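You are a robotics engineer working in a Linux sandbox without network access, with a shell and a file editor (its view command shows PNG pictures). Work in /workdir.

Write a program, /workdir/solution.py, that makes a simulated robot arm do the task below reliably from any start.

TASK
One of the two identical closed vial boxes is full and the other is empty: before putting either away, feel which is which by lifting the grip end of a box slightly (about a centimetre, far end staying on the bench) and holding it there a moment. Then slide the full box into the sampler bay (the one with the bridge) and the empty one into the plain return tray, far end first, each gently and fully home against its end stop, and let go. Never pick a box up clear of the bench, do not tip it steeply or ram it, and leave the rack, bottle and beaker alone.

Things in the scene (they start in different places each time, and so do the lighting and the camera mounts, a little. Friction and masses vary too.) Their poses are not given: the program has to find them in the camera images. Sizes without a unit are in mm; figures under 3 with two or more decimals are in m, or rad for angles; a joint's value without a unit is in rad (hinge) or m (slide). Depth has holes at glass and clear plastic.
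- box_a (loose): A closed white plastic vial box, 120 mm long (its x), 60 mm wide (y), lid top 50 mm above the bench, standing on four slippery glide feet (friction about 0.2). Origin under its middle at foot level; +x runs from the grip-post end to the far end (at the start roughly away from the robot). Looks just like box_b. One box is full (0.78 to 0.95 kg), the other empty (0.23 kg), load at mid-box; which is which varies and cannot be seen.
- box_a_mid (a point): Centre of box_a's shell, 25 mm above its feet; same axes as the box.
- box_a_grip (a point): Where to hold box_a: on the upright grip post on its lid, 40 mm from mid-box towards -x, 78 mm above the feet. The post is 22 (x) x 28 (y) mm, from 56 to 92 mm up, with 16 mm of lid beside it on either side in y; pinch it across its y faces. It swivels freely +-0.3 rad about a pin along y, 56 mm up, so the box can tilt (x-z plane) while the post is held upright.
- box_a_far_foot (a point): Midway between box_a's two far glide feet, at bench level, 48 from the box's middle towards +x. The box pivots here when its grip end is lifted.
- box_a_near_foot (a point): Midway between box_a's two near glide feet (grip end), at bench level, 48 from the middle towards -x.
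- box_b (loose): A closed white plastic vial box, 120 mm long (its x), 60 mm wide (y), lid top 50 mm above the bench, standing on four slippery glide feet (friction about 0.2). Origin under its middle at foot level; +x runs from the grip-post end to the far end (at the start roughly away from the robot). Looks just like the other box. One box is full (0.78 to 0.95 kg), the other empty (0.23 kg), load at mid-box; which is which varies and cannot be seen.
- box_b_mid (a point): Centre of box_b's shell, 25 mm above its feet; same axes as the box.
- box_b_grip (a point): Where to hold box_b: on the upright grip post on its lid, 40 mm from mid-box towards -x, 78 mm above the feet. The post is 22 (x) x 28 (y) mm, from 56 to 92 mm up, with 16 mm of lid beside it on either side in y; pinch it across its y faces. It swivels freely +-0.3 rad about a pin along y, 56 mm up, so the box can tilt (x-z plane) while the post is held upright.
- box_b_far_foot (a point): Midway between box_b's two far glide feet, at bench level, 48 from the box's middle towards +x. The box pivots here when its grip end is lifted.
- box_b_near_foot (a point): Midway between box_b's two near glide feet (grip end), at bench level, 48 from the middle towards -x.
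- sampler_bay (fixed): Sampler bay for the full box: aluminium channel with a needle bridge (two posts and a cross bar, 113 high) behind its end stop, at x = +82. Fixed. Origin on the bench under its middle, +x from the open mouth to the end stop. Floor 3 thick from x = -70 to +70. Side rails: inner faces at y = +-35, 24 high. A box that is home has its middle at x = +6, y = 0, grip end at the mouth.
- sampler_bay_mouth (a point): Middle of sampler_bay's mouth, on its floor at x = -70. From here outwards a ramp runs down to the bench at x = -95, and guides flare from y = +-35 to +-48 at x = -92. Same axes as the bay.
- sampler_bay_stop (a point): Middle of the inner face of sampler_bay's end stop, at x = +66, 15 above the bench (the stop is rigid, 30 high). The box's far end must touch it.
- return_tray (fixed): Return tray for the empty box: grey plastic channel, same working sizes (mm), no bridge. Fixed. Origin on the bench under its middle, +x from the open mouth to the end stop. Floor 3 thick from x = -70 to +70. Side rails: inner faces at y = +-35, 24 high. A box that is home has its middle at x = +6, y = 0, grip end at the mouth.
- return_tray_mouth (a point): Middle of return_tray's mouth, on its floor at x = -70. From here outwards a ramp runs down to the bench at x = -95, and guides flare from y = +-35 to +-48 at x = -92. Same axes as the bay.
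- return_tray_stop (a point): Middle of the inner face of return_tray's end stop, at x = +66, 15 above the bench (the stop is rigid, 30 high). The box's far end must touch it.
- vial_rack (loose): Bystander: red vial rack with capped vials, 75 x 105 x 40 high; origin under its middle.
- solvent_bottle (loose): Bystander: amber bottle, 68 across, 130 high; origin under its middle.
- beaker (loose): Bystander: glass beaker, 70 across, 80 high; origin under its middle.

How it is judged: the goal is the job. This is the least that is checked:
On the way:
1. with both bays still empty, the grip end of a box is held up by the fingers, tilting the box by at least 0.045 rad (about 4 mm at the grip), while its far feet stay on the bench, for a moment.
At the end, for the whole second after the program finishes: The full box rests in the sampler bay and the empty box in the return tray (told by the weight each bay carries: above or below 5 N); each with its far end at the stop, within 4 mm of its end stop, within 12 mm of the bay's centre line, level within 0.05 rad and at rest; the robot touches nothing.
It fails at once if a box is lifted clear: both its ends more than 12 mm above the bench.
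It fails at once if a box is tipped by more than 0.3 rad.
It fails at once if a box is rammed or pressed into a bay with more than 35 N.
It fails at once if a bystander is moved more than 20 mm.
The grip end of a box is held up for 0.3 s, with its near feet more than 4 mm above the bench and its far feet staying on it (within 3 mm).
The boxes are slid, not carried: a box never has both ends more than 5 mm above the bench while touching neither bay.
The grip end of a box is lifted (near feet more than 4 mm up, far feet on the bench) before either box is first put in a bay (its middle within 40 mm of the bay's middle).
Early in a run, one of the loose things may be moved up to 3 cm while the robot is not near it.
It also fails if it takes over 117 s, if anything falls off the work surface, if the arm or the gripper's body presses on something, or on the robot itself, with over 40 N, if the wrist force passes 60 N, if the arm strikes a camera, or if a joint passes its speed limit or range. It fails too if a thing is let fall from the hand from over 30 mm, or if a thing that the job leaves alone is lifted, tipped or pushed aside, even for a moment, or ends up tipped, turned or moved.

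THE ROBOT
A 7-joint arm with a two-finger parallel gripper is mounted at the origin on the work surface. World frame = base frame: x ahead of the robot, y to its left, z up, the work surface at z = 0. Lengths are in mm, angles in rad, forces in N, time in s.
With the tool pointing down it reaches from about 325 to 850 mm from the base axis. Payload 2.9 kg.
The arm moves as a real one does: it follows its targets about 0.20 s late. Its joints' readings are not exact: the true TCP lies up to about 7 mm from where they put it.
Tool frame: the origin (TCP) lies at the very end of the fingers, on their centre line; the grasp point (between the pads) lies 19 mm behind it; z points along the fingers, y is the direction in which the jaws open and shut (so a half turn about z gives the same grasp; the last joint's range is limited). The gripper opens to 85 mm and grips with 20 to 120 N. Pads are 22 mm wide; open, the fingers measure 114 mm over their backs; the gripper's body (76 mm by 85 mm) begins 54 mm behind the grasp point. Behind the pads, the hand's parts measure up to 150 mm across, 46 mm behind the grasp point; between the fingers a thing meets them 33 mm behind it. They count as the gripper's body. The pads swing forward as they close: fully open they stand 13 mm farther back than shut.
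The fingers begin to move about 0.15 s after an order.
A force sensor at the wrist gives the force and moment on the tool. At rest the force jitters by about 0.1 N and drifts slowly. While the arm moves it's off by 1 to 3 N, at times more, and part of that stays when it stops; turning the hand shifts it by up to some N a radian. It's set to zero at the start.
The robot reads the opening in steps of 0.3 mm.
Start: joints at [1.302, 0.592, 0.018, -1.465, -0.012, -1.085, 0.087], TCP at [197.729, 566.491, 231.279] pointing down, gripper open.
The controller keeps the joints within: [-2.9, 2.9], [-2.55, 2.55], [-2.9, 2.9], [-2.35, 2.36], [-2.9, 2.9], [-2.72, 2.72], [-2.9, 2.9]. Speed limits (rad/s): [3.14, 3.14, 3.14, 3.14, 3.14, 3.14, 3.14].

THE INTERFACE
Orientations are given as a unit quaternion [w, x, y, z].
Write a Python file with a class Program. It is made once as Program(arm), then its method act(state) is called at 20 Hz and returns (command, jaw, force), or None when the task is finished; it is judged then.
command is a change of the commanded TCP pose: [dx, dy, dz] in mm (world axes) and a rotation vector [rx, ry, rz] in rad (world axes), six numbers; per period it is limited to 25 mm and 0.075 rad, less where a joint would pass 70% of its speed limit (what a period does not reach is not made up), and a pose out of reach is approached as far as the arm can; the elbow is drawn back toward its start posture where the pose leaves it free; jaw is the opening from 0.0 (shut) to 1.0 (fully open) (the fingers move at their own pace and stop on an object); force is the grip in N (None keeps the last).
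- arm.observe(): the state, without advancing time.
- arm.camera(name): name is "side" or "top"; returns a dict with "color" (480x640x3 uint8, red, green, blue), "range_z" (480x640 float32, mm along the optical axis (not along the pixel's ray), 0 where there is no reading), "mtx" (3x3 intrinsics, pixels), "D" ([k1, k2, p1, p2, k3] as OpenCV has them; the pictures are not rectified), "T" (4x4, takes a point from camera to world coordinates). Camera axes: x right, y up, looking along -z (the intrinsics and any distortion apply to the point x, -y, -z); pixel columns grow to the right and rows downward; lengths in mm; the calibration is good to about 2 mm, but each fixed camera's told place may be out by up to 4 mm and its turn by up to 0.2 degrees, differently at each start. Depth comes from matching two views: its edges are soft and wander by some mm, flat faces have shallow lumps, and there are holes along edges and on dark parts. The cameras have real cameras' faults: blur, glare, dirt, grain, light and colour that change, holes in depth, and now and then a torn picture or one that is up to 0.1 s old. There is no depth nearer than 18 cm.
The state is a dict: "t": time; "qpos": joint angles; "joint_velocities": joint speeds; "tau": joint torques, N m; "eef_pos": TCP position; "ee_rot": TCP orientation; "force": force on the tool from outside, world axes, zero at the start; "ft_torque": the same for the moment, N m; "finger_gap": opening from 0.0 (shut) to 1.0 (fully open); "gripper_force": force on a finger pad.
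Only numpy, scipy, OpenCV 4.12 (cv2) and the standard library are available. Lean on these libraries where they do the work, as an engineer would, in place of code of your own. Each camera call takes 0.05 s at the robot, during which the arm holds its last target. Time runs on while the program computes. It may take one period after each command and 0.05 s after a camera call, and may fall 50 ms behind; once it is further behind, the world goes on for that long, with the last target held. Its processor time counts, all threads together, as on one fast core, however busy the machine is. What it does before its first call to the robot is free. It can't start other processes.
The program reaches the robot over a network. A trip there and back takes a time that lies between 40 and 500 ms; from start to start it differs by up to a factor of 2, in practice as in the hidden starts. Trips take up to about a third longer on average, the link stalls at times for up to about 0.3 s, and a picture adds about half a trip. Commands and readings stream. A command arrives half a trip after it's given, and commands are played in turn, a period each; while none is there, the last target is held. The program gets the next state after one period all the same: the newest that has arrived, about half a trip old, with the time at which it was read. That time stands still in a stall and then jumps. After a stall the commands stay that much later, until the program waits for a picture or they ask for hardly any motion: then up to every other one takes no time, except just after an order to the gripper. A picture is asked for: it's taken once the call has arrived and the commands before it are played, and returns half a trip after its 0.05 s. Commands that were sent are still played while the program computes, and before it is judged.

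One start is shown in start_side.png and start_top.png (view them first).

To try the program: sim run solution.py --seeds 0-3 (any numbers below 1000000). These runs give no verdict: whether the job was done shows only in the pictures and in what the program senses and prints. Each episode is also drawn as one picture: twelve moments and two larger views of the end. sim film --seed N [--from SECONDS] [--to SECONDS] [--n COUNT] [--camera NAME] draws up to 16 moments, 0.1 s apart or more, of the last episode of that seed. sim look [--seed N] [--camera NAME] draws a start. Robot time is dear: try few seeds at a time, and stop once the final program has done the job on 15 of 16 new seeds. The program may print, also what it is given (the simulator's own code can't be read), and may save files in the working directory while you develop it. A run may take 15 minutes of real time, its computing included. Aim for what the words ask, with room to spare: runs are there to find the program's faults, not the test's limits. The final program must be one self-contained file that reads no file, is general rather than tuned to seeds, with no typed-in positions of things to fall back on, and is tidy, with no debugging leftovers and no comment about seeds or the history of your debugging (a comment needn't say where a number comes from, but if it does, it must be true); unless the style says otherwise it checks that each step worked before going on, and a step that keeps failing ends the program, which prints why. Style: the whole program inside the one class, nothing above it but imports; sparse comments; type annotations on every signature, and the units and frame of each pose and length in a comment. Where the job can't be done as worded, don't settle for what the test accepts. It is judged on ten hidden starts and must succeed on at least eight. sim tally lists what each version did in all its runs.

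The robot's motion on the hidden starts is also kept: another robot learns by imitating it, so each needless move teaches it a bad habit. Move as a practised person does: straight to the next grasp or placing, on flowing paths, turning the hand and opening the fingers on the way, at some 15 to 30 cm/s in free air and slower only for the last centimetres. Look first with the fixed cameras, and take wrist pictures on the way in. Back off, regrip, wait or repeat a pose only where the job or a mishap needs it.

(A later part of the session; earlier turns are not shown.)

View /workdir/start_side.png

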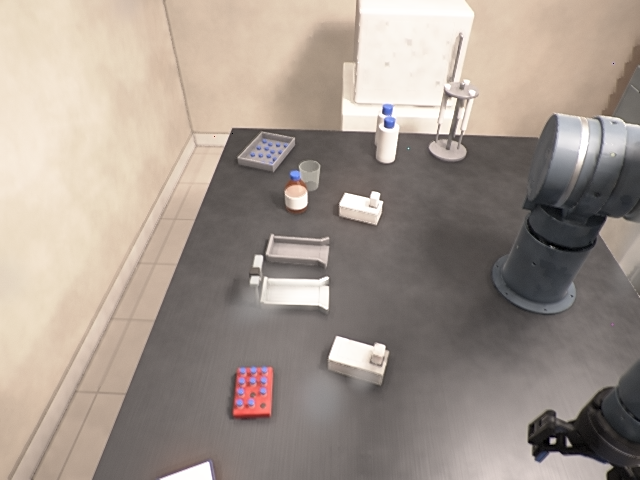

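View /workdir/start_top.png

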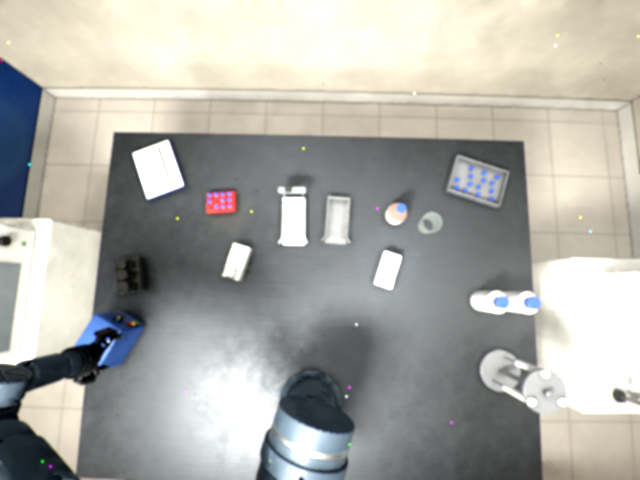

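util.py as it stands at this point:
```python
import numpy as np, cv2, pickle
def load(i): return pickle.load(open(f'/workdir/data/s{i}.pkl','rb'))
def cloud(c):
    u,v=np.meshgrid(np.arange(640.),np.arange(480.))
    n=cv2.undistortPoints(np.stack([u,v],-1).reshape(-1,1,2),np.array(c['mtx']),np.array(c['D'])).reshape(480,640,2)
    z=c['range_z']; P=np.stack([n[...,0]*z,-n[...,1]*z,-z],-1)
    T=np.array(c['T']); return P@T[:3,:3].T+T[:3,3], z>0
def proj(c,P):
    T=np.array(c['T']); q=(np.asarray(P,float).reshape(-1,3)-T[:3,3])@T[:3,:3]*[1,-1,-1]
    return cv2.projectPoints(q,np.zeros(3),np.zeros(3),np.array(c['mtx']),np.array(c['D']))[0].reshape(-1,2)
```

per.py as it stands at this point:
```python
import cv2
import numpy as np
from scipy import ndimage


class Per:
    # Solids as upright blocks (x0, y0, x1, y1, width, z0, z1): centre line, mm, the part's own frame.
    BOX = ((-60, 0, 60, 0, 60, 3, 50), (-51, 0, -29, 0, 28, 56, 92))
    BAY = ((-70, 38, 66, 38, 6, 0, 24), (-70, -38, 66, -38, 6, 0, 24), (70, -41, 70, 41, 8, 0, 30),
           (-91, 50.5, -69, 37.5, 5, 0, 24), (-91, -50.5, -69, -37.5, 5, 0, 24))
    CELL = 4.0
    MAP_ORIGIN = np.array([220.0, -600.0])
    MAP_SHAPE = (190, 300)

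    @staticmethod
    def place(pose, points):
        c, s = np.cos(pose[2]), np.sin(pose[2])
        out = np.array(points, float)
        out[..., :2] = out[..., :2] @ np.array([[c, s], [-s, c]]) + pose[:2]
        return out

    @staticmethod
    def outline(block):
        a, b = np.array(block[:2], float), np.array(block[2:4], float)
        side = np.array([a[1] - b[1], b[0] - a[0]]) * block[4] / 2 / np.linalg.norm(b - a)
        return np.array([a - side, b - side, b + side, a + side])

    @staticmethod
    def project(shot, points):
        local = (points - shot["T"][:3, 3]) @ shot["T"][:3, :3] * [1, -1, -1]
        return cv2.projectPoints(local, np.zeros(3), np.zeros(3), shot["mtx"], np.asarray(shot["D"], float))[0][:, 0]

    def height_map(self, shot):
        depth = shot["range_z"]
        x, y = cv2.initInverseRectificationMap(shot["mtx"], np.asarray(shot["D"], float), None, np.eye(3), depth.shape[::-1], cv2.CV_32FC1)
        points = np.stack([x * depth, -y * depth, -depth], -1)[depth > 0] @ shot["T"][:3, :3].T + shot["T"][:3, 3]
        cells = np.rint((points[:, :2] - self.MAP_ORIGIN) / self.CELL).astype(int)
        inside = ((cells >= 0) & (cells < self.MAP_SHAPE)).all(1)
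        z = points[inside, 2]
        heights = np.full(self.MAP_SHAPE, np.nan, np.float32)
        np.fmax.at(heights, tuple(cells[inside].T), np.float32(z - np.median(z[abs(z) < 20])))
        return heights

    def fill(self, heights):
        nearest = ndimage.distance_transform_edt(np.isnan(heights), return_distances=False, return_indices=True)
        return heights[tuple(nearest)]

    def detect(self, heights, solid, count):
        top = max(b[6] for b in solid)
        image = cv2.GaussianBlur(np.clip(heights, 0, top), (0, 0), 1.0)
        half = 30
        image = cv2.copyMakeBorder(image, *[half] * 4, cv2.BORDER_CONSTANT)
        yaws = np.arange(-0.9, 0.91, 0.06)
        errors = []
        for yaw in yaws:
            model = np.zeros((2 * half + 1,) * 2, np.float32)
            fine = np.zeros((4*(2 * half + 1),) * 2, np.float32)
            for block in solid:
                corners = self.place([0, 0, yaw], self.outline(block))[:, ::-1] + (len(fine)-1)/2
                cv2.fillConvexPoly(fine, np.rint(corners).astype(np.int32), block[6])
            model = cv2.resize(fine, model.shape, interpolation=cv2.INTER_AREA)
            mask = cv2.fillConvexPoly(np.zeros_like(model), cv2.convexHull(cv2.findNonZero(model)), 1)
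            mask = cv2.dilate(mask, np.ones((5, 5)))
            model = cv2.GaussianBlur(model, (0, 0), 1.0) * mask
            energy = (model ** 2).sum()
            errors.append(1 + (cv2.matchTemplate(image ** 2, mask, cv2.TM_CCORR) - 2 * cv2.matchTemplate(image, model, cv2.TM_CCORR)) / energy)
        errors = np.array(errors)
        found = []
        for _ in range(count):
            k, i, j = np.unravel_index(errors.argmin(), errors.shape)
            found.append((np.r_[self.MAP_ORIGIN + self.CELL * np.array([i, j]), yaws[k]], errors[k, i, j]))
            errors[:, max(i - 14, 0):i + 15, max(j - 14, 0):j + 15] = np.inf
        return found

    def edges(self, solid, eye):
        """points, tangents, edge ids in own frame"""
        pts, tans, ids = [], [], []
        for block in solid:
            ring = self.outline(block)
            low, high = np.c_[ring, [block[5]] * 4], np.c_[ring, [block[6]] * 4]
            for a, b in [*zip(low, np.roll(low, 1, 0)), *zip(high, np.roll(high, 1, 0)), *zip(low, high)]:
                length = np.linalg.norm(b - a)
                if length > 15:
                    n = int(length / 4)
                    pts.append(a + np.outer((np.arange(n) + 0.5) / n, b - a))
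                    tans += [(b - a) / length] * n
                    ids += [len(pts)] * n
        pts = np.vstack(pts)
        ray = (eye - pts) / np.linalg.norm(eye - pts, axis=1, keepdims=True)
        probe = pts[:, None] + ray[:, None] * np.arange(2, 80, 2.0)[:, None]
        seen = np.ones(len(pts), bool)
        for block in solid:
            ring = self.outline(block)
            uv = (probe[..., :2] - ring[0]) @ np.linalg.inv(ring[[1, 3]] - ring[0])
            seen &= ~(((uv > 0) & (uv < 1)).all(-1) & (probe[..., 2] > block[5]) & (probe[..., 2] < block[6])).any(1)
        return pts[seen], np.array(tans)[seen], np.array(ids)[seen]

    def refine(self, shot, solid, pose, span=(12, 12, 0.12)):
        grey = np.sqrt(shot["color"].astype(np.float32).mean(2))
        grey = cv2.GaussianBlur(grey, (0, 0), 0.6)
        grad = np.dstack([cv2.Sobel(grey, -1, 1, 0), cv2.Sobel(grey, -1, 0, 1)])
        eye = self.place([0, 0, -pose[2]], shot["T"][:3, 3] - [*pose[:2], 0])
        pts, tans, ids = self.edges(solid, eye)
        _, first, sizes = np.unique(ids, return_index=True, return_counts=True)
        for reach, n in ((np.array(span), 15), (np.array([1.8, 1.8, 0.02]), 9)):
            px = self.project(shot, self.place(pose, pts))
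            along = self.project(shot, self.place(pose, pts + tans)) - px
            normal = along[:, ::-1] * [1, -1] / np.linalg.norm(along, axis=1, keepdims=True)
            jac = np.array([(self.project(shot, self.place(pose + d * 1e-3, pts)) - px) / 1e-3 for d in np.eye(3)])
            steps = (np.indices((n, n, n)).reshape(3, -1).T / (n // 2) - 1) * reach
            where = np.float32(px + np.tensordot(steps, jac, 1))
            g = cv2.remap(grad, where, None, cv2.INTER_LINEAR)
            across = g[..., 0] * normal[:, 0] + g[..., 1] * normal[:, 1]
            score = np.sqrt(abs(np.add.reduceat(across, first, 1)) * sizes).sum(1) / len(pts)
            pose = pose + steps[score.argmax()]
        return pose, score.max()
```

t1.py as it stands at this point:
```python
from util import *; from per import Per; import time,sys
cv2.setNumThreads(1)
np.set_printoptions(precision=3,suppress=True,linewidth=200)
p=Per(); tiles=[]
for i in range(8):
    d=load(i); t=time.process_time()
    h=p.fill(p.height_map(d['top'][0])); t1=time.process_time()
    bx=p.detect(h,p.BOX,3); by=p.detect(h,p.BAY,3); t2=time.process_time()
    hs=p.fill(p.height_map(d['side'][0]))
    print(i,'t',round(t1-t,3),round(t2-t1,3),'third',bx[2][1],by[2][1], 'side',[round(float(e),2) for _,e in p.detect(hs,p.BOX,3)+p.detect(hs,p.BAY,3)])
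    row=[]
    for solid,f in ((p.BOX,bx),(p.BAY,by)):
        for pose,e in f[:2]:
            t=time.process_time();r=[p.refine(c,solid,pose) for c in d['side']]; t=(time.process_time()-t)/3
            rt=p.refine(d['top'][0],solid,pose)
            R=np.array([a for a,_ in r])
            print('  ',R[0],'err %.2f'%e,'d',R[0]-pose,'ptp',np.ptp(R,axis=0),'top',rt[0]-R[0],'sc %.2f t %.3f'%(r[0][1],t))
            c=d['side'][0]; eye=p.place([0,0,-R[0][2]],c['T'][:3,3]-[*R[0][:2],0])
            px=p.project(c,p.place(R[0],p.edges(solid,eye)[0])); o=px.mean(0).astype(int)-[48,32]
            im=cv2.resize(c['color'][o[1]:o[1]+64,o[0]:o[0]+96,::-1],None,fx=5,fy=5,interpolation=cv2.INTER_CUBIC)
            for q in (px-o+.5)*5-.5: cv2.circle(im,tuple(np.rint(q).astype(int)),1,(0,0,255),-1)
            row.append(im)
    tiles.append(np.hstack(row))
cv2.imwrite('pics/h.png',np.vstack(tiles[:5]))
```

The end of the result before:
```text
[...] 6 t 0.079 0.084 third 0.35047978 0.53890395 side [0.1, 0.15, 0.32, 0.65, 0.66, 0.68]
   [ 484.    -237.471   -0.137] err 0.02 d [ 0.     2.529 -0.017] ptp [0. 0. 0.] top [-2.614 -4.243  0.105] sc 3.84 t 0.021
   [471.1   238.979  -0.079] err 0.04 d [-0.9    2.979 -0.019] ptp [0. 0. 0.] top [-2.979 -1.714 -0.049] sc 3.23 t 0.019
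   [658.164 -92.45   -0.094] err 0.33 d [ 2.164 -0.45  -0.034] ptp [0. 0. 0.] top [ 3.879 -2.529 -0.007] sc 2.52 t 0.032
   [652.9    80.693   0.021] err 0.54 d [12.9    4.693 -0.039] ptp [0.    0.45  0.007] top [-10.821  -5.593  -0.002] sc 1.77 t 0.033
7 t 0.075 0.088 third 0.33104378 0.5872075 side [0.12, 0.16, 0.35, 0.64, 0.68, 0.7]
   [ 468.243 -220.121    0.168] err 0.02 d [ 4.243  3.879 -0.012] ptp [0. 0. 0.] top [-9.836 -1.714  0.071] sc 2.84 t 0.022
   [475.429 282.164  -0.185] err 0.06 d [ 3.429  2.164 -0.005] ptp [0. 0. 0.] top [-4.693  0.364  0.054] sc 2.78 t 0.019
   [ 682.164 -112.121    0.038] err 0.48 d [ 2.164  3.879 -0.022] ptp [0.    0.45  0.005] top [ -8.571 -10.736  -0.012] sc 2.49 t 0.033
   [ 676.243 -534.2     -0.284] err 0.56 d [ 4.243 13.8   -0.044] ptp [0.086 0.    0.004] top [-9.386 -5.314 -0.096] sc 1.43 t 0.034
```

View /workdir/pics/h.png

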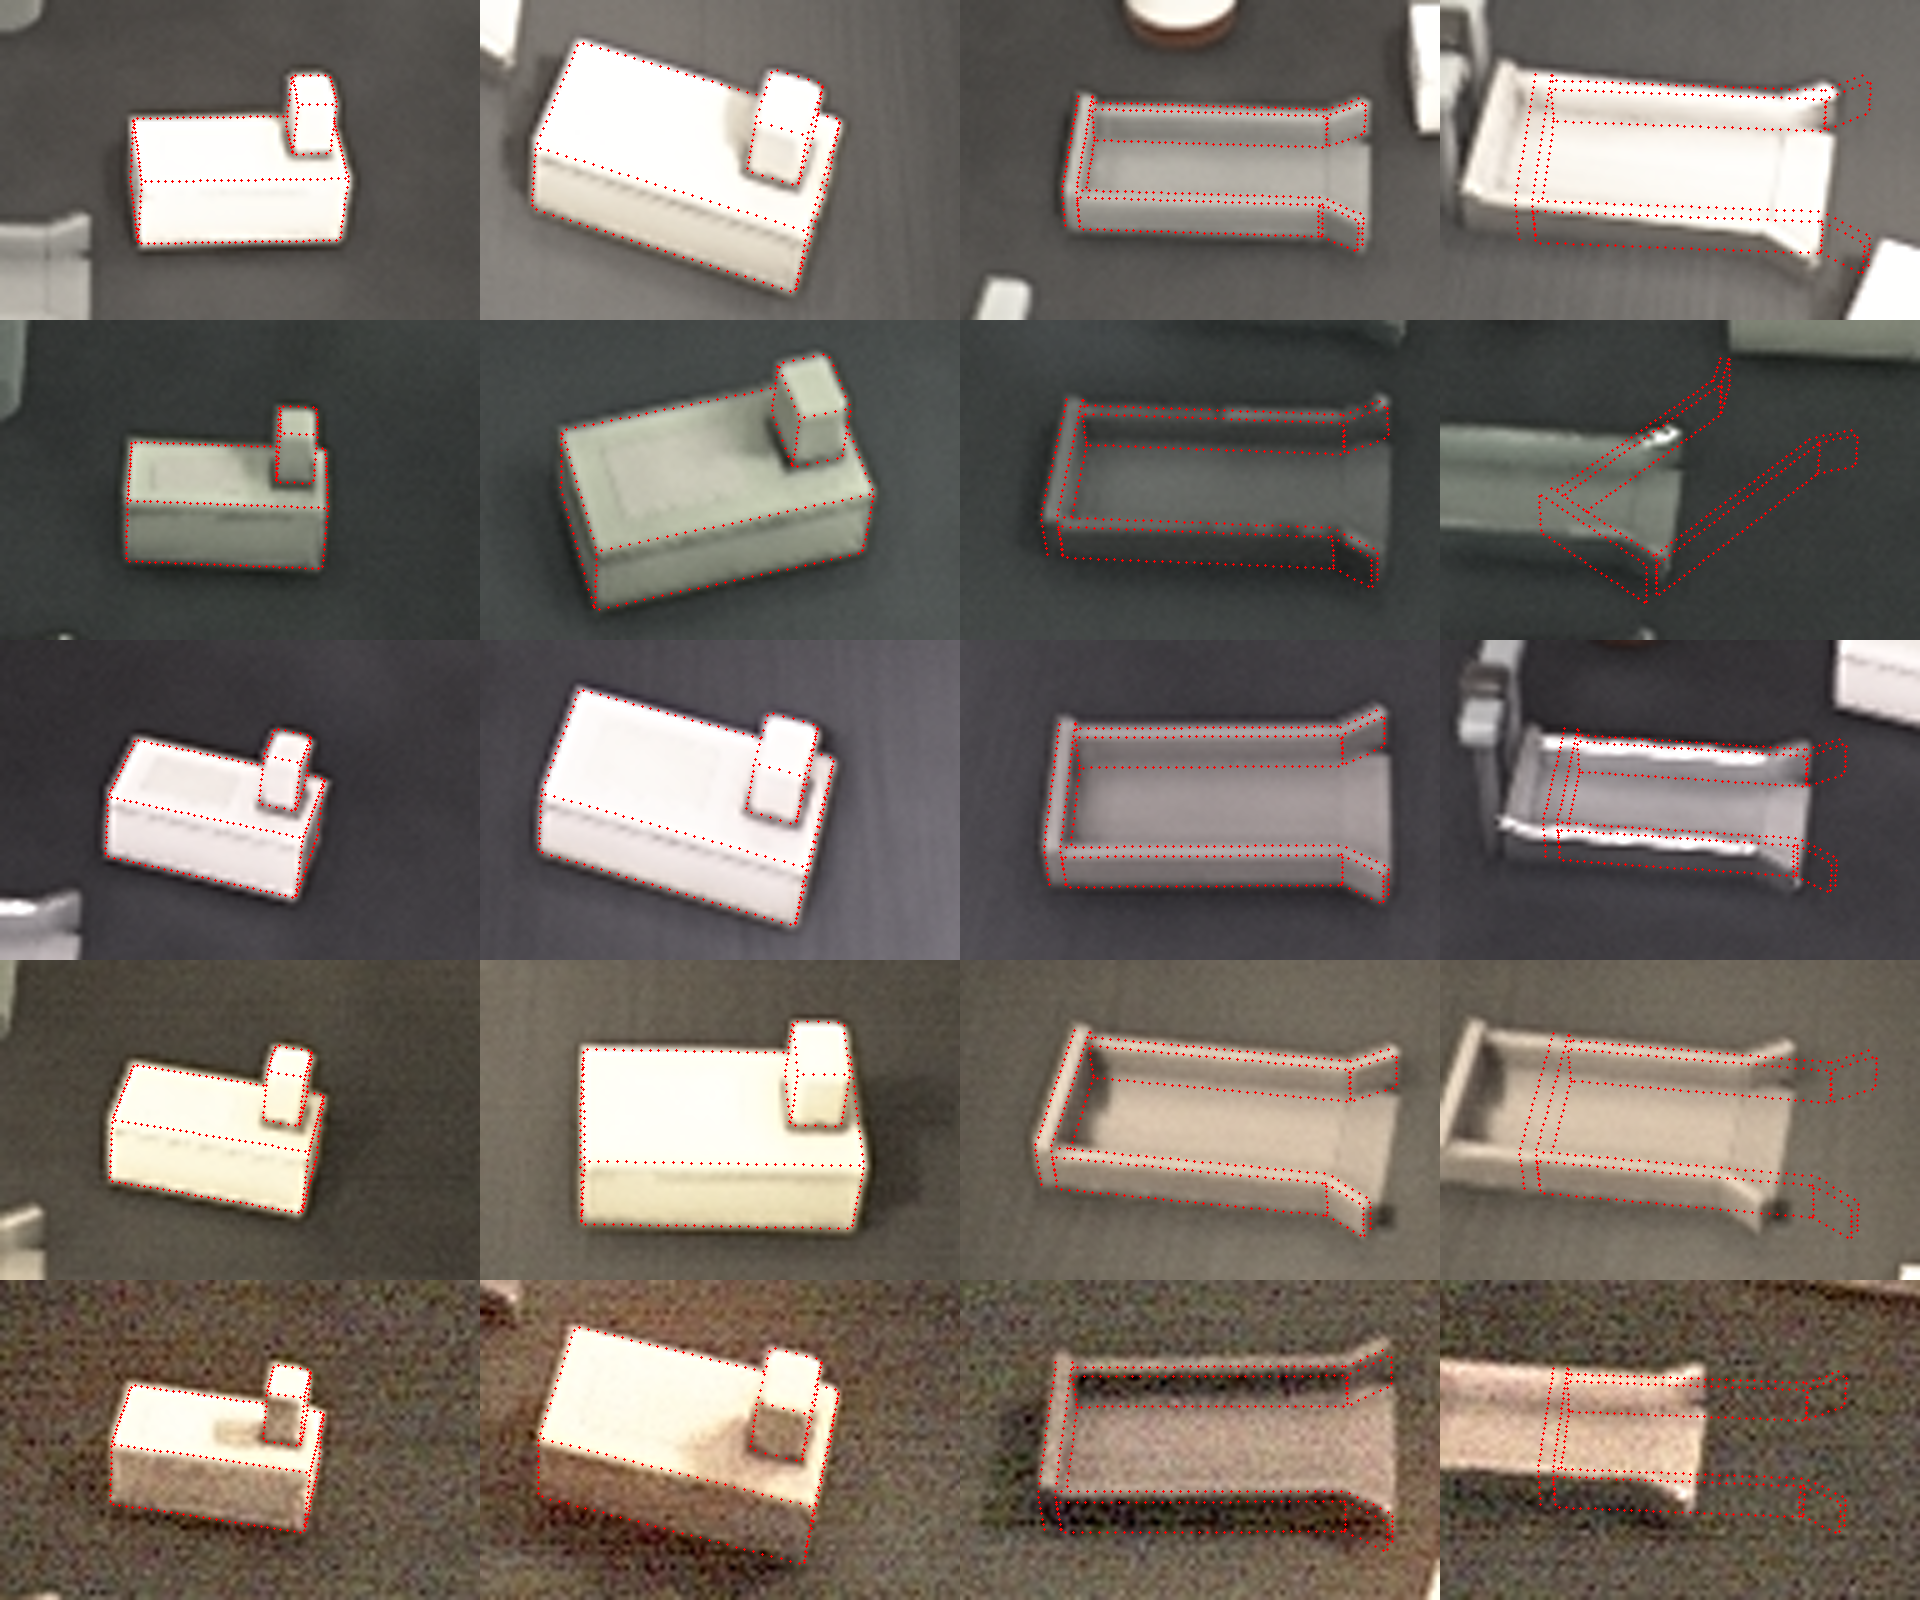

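```bash
cd /workdir; python3 - <<'E'
s=open('per.py').read()
a=s.index('    def detect'); b=s.index('    def edges')
s=s[:a]+'''    def detect(self, heights, solid, count, top):
        half = 30
        image = cv2.GaussianBlur(np.minimum(heights, top).clip(-5), (0, 0), 1.3)
        image = cv2.copyMakeBorder(image, *[half] * 4, cv2.BORDER_CONSTANT)
        yaws = np.arange(-0.9, 0.91, 0.06)
        errors = []
        for yaw in yaws:
            fine = np.zeros((4*(2 * half + 1),) * 2, np.float32)
            for block in solid:
                corners = self.place([0, 0, yaw], self.outline(block))[:, ::-1] + (len(fine)-1)/2
                cv2.fillConvexPoly(fine, np.rint(corners).astype(np.int32), min(block[6],top))
            model = cv2.resize(fine, (2 * half + 1,) * 2, interpolation=cv2.INTER_AREA)
            mask = cv2.fillConvexPoly(np.zeros_like(model), cv2.convexHull(cv2.findNonZero(model)), 1)
            mask = cv2.dilate(mask, np.ones((5, 5)))
            model = cv2.GaussianBlur(model, (0, 0), 1.3) * mask
            energy = (model ** 2).sum()
            errors.append(1 + (cv2.matchTemplate(image ** 2, mask, cv2.TM_CCORR) - 2 * cv2.matchTemplate(image, model, cv2.TM_CCORR)) / energy)
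        errors = np.array(errors)
        found = []
        for _ in range(count):
            k, i, j = np.unravel_index(errors.argmin(), errors.shape)
            found.append((np.r_[self.MAP_ORIGIN + self.CELL * np.array([i, j]), yaws[k]], errors[k, i, j]))
            errors[:, max(i - 14, 0):i + 15, max(j - 14, 0):j + 15] = np.inf
        return found

'''+s[b:]
open('per.py','w').write(s)
E
cat > t2.py <<'E'
from util import *; from per import Per; import time,sys
np.set_printoptions(precision=3,suppress=True,linewidth=200)
p=Per()
def bay(r=8,s=8,f=6,w=None,ramp=True):
    w=w or 35+r
    n=np.array([13,22])/np.hypot(13,22)*f/2
    o=((-95,0,-70,0,70,0,0.5),(-70,0,66,0,70,0,3)) if ramp else ()
    return o+((-70,35+r/2,66,35+r/2,r,0,24),(-70,-35-r/2,66,-35-r/2,r,0,24),(66+s/2,-w,66+s/2,w,s,0,30),(-92+n[0],48+n[1],-70+n[0],35+n[1],f,0,24),(-92+n[0],-48-n[1],-70+n[0],-35-n[1],f,0,24))
BR=((82,-50,82,50,18,100,113),)
L=[]
for i in range(8):
    d=load(i); h=p.fill(p.height_map(d['top'][0]))
    a=p.detect(h,bay()+BR,2,60); b=p.detect(h,bay(),2,60)
    print(i,a[0],a[1][1],b[0],b[1][1])
    hs=p.fill(p.height_map(d['side'][0]))
    print('    side box',[ (p.refine(d['side'][0],p.BOX,q)[0]-q,round(float(e),2)) for q,e in p.detect(hs,p.BOX,2,92)])
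    for q in (a[0][0],b[0][0]): L.append((d['side'][0],p.refine(d['side'][0],bay(),q)[0]))
for kw in [{},dict(r=5),dict(r=6),dict(r=7),dict(r=9),dict(r=10),dict(s=6),dict(s=10),dict(s=12),dict(f=4),dict(f=8),dict(ramp=False)]:
    r=[p.refine(c,bay(**kw),q) for c,q in L]
    D=np.array([a[0]-q for a,(c,q) in zip(r,L)])
    print(kw,np.mean([a[1] for a in r]),D.mean(0),abs(D).max(0))
E
python3 t2.py
```

```text
0 (array([652., 120.,  -0.]), np.float32(0.25334018)) 0.3619005 (array([ 664.  , -124.  ,    0.06]), np.float32(0.16995937)) 0.2617529
    side box [(array([ 1.714,  5.143, -0.14 ]), 0.13), (array([2.164, 6.407, 0.059]), 0.13)]
1 (array([652.  , -80.  ,  -0.06]), np.float32(0.34453213)) 0.35826796 (array([660.,  88.,  -0.]), np.float32(0.19111443)) 0.43616945
    side box [(array([ 0.9  , -2.979, -0.034]), 0.13), (array([2.164, 6.043, 0.14 ]), 0.13)]
2 (array([ 652., -108.,   -0.]), np.float32(0.30253482)) 0.32934588 (array([676.  , 128.  ,   0.12]), np.float32(0.19911861)) 0.2963856
    side box [(array([ 2.164,  2.614, -0.14 ]), 0.1), (array([ 1.714,  3.429, -0.14 ]), 0.14)]
3 (array([580.  , 356.  ,  -0.06]), np.float32(0.3824737)) 0.43804413 (array([680.,  88.,  -0.]), np.float32(0.12614495)) 0.3168589
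    side box [(array([ 2.614,  0.45 , -0.007]), 0.1), (array([ 2.614, -6.407, -0.14 ]), 0.14)]
4 (array([660.  , -92.  ,  -0.06]), np.float32(0.35359758)) 0.38514483 (array([656., 124.,  -0.]), np.float32(0.10140979)) 0.2892394
    side box [(array([-0.9  ,  9.836, -0.135]), 0.1), (array([ 0.   ,  4.693, -0.086]), 0.11)]
5 (array([672.,  96.,  -0.]), np.float32(0.31027395)) 0.35006565 (array([640.  , -96.  ,   0.06]), np.float32(0.14863986)) 0.24580806
    side box [(array([ 0.   ,  2.164, -0.064]), 0.09), (array([-0.814,  1.264, -0.14 ]), 0.13)]
6 (array([668.  ,  80.  ,   0.06]), np.float32(0.3552521)) 0.42233932 (array([656.  , -92.  ,  -0.06]), np.float32(0.13863087)) 0.35907465
    side box [(array([ 3.429, -0.45 , -0.034]), 0.1), (array([-3.429, -5.593, -0.071]), 0.14)]
7 (array([656.  , 124.  ,   0.06]), np.float32(0.31555998)) 0.43096262 (array([ 680.  , -116.  ,    0.06]), np.float32(0.20316017)) 0.3711372
    side box [(array([ 3.879,  2.164, -0.115]), 0.1), (array([0.45 , 3.879, 0.1  ]), 0.14)]
{} 2.1479648531724274 [ 0.051 -0.35   0.001] [0.814 5.593 0.017]
{'r': 5} 2.1226520394302844 [-0.028 -0.068  0.001] [0.9   8.121 0.019]
{'r': 6} 2.128549056052843 [ 0.    -0.339  0.001] [0.9   4.693 0.022]
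{'r': 7} 2.1516898729984337 [ 0.141 -0.474 -0.001] [0.9   4.693 0.017]
{'r': 9} 2.1330126606127155 [ 0.023 -0.327  0.001] [0.814 6.043 0.02 ]
{'r': 10} 2.099353151427533 [-0.084 -0.192  0.005] [1.714 5.957 0.029]
{'s': 6} 2.1285354455900927 [ 0.755 -0.462 -0.003] [3.429 5.593 0.017]
{'s': 10} 2.141932158682927 [-0.901 -0.429  0.006] [2.979 5.593 0.02 ]
{'s': 12} 2.110931579156392 [-1.416 -0.372  0.008] [3.879 5.593 0.022]
{'f': 4} 2.1426196275732474 [-0.028 -0.293 -0.001] [0.45  5.593 0.029]
{'f': 8} 2.135414184659075 [ 0.    -0.     0.001] [0.45  6.857 0.017]
{'ramp': False} 2.224784015094498 [2.34  0.502 0.001] [9.471 6.857 0.041]
```

```bash
cd /workdir; cat > t3.py <<'E'
from util import *; from per import Per
p=Per(); rows=[]
for i in (0,1,3,4):
    d=load(i); r=[]
    for n in ('top','side'):
        h=p.height_map(d[n][0])[35:150,50:250]
        im=cv2.applyColorMap(np.clip((np.nan_to_num(h)+15)*2.2,0,255).astype(np.uint8),cv2.COLORMAP_TURBO); im[np.isnan(h)]=0
        r.append(cv2.resize(im,None,fx=4,fy=4,interpolation=0)[::-1,::-1])
    rows.append(np.hstack(r))
cv2.imwrite('pics/h.png',np.vstack(rows[:3]))
E
python3 t3.py
```

View /workdir/pics/h.png

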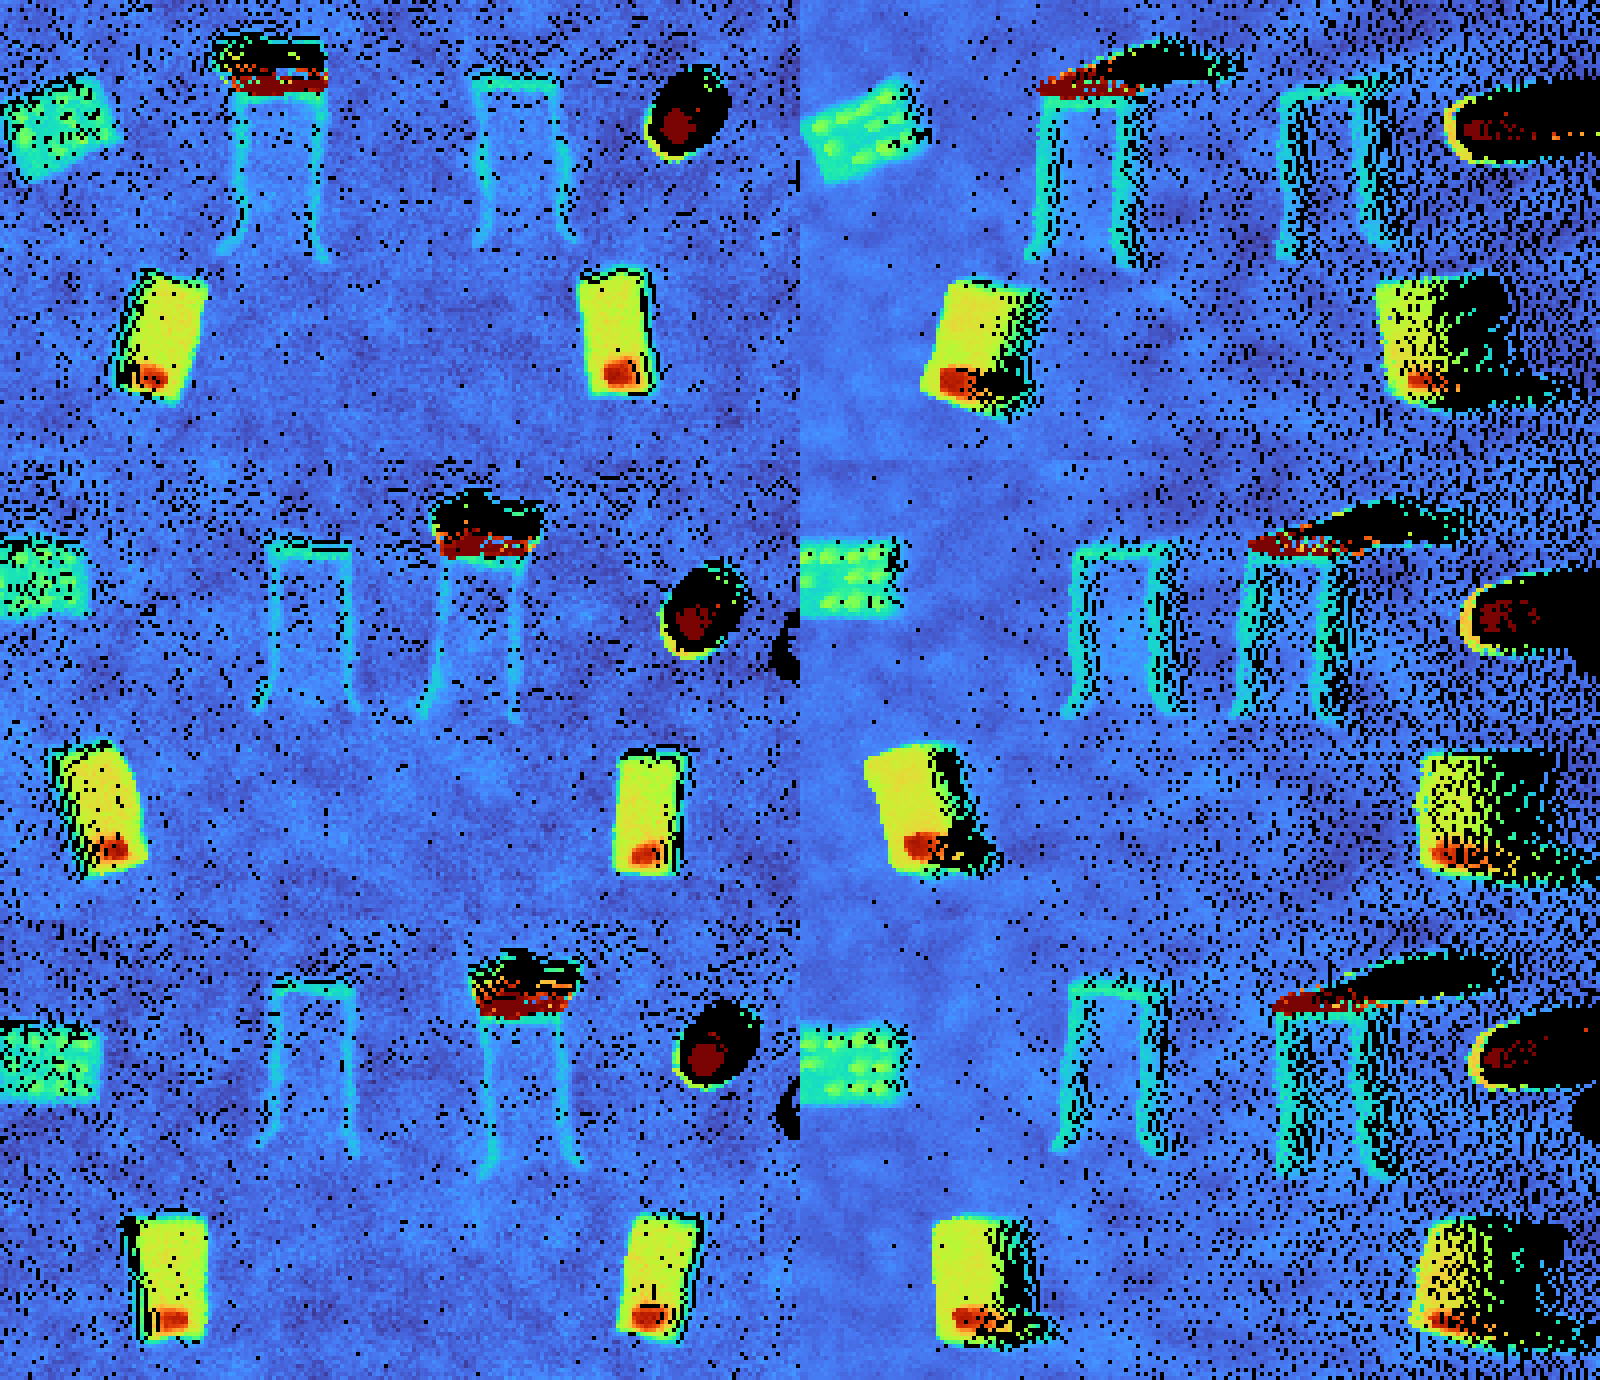

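```bash
cd /workdir; python3 - <<'E'
s=open('per.py').read()
s=s.replace('''        image = cv2.GaussianBlur(np.minimum(heights, top).clip(-5), (0, 0), 1.3)
''','''        known = np.float32(heights < top + 12)
        image = cv2.GaussianBlur(np.nan_to_num(heights).clip(-5) * known, (0, 0), 1.3)
        image /= np.maximum(cv2.GaussianBlur(known, (0, 0), 1.3), 0.6)
''')
s=s.replace('''((-70, 38, 66, 38, 6, 0, 24), (-70, -38, 66, -38, 6, 0, 24), (70, -41, 70, 41, 8, 0, 30),
           (-91, 50.5, -69, 37.5, 5, 0, 24), (-91, -50.5, -69, -37.5, 5, 0, 24))''','''((-95, 0, -70, 0, 70, 0, 0.5), (-70, 0, 66, 0, 70, 0, 3), (70, -43, 70, 43, 8, 0, 30),
           (-70, 39, 66, 39, 8, 0, 24), (-70, -39, 66, -39, 8, 0, 24),
           (-90.5, 50.5, -68.5, 37.5, 6, 0, 24), (-90.5, -50.5, -68.5, -37.5, 6, 0, 24))''')
open('per.py','w').write(s)
s=open('t1.py').read()
s=s.replace("p.fill(p.height_map(d['top'][0]))","p.height_map(d['top'][0])").replace("p.fill(p.height_map(d['side'][0]))","p.height_map(d['side'][0])").replace("BOX,3)","BOX,3,92)").replace("BAY,3)","BAY,3,30)")
s=s.replace("rt=p.refine(d['top'][0],solid,pose)","rt=min(p.detect(hs,solid,2,92 if solid is p.BOX else 30),key=lambda a:np.linalg.norm(a[0]-pose))").replace("'top',rt","'side',rt")
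open('t1.py','w').write(s)
E
OPENBLAS_NUM_THREADS=1 python3 t1.py
```

View /workdir/pics/h.png

```text
0 t 0.094 0.093 third 0.33813792 0.43671584 side [0.03, 0.08, 0.31, 0.33, 0.47, 0.49]
   [ 478.407 -213.593    0.119] err 0.02 d [-5.593  6.407  0.059] ptp [0. 0. 0.] side [-2.407 -2.407  0.061] sc 3.57 t 0.028
   [472.693 233.021  -0.283] err 0.03 d [-7.307 -2.979 -0.103] ptp [0. 0. 0.] side [-0.693 -5.021 -0.077] sc 3.06 t 0.019
   [644.693 123.879  -0.036] err 0.14 d [-7.307  3.879 -0.036] ptp [0. 0. 0.] side [ -0.693 -11.879   0.036] sc 2.09 t 0.062
   [ 656.329 -121.021    0.048] err 0.17 d [-7.671  2.979 -0.012] ptp [0. 0. 0.] side [-0.329 -6.979  0.012] sc 2.19 t 0.053
1 t 0.082 0.089 third 0.3685645 0.43348283 side [0.04, 0.08, 0.34, 0.4, 0.44, 0.45]
   [ 463.1   -254.857   -0.041] err 0.01 d [-0.9   -6.857  0.019] ptp [0. 0. 0.] side [0.9   2.857 0.041] sc 3.31 t 0.021
   [470.164 286.857   0.257] err 0.04 d [ 2.164 -5.143  0.017] ptp [0. 0. 0.] side [-2.164 -2.857 -0.077] sc 3.07 t 0.022
   [657.264  83.307  -0.022] err 0.17 d [ 1.264 -4.693 -0.022] ptp [0.    2.164 0.01 ] side [-1.264 -3.307  0.022] sc 1.82 t 0.054
   [648.45  -88.571  -0.055] err 0.22 d [ 0.45  -8.571  0.005] ptp [0.    0.45  0.005] side [-0.45   0.571  0.055] sc 1.91 t 0.049
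2 t 0.074 0.094 third 0.38778234 0.39736772 side [0.03, 0.06, 0.34, 0.3, 0.32, 0.45]
   [ 481.714 -224.693   -0.245] err 0.03 d [ 1.714  7.307 -0.005] ptp [0. 0. 0.] side [2.286 0.693 0.065] sc 3.72 t 0.025
   [470.164 238.614  -0.245] err 0.03 d [ 2.164  2.614 -0.005] ptp [0. 0. 0.] side [ 1.836 -2.614  0.005] sc 3.51 t 0.024
   [ 654.164 -102.407   -0.022] err 0.16 d [ 2.164  5.593 -0.022] ptp [0. 0. 0.] side [ 1.836 -1.593  0.022] sc 2.41 t 0.050
   [672.45  130.043   0.103] err 0.20 d [ 0.45   6.043 -0.017] ptp [0. 0. 0.] side [-0.45  -6.043  0.017] sc 2.43 t 0.045
3 t 0.073 0.09 third 0.38927203 0.4032328 side [0.05, 0.06, 0.34, 0.43, 0.45, 0.49]
   [ 457.386 -258.736   -0.192] err 0.02 d [-2.614  1.264 -0.012] ptp [0. 0. 0.] side [-1.386 10.736  0.072] sc 3.63 t 0.020
   [458.286 228.243   0.045] err 0.03 d [-1.714  4.243 -0.015] ptp [0.    0.086 0.003] side [-2.286 -0.243  0.015] sc 3.42 t 0.021
   [ 652.329 -122.407    0.074] err 0.12 d [4.329 5.593 0.014] ptp [0.  0.9 0. ] side [ -4.329 210.407  -0.134] sc 2.39 t 0.043
   [679.55   88.45   -0.041] err 0.13 d [-0.45   0.45  -0.041] ptp [0. 0. 0.] side [-31.55   -0.45   -0.019] sc 2.22 t 0.044
4 t 0.074 0.091 third 0.3749125 0.35814273 side [0.03, 0.06, 0.34, 0.33, 0.41, 0.45]
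   [ 474.407 -254.043   -0.207] err 0.03 d [ 6.407  5.957 -0.027] ptp [0.    0.086 0.004] side [ 1.593 -5.957 -0.033] sc 3.55 t 0.021
   [484.    252.45   -0.266] err 0.03 d [ 0.     0.45  -0.086] ptp [0.   0.45 0.01] side [ 0.    -4.45   0.026] sc 3.21 t 0.020
   [654.736 127.879   0.027] err 0.10 d [-1.264  3.879  0.027] ptp [0.45  0.364 0.009] side [   9.264 -223.879   -0.087] sc 2.55 t 0.044
   [665.593 -87.671  -0.077] err 0.15 d [ 5.593  4.329 -0.017] ptp [2.164 8.121 0.056] side [-1.593 -8.329  0.017] sc 2.32 t 0.041
5 t 0.071 0.089 third 0.3197055 0.3923241 side [0.05, 0.06, 0.31, 0.34, 0.47, 0.53]
   [ 457.264 -258.736   -0.269] err 0.02 d [ 1.264  1.264 -0.029] ptp [0. 0. 0.] side [ 2.736 -1.264  0.029] sc 2.86 t 0.019
   [480.    274.286  -0.124] err 0.04 d [ 0.    -1.714 -0.064] ptp [0.45  0.    0.007] side [ 0.    -2.286 -0.056] sc 2.26 t 0.018
   [673.714  95.1     0.065] err 0.12 d [ 1.714 -0.9    0.005] ptp [0.45  2.079 0.002] side [ 2.286 -7.1   -0.065] sc 2.00 t 0.046
   [643.429 -97.836   0.099] err 0.14 d [3.429 2.164 0.039] ptp [0.9  0.   0.01] side [ 0.571 -2.164  0.021] sc 2.47 t 0.042
6 t 0.072 0.095 third 0.3834182 0.41233265 side [0.05, 0.05, 0.31, 0.35, 0.42, 0.5]
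   [ 484.    -237.471   -0.137] err 0.02 d [ 0.     2.529 -0.017] ptp [0. 0. 0.] side [4.    5.471 0.077] sc 3.84 t 0.021
   [471.1   238.979  -0.079] err 0.02 d [-0.9    2.979 -0.019] ptp [0. 0. 0.] side [-3.1    1.021  0.019] sc 3.23 t 0.021
   [671.879  81.264   0.074] err 0.14 d [ 3.879  1.264 -0.046] ptp [0. 0. 0.] side [ 0.121 -1.264  0.046] sc 2.42 t 0.041
   [657.264 -92.     -0.084] err 0.14 d [ 1.264  0.    -0.024] ptp [0.    0.    0.003] side [2.736 0.    0.024] sc 2.51 t 0.046
7 t 0.072 0.091 third 0.3840974 0.41964966 side [0.04, 0.09, 0.33, 0.29, 0.4, 0.47]
   [ 468.693 -220.121    0.174] err 0.02 d [ 4.693  3.879 -0.066] ptp [0. 0. 0.] side [-4.693 -3.879  0.006] sc 2.84 t 0.021
   [475.429 282.164  -0.185] err 0.02 d [ 3.429  2.164 -0.005] ptp [0. 0. 0.] side [-3.429 -2.164  0.125] sc 2.78 t 0.019
   [662.407 122.286   0.077] err 0.14 d [ 6.407 -1.714  0.017] ptp [0.    6.857 0.007] side [  21.593 -242.286   -0.077] sc 2.01 t 0.047
   [ 682.979 -111.671    0.048] err 0.20 d [ 2.979  4.329 -0.012] ptp [0.45 0.   0.  ] side [ 1.021 -8.329 -0.048] sc 2.46 t 0.043
```

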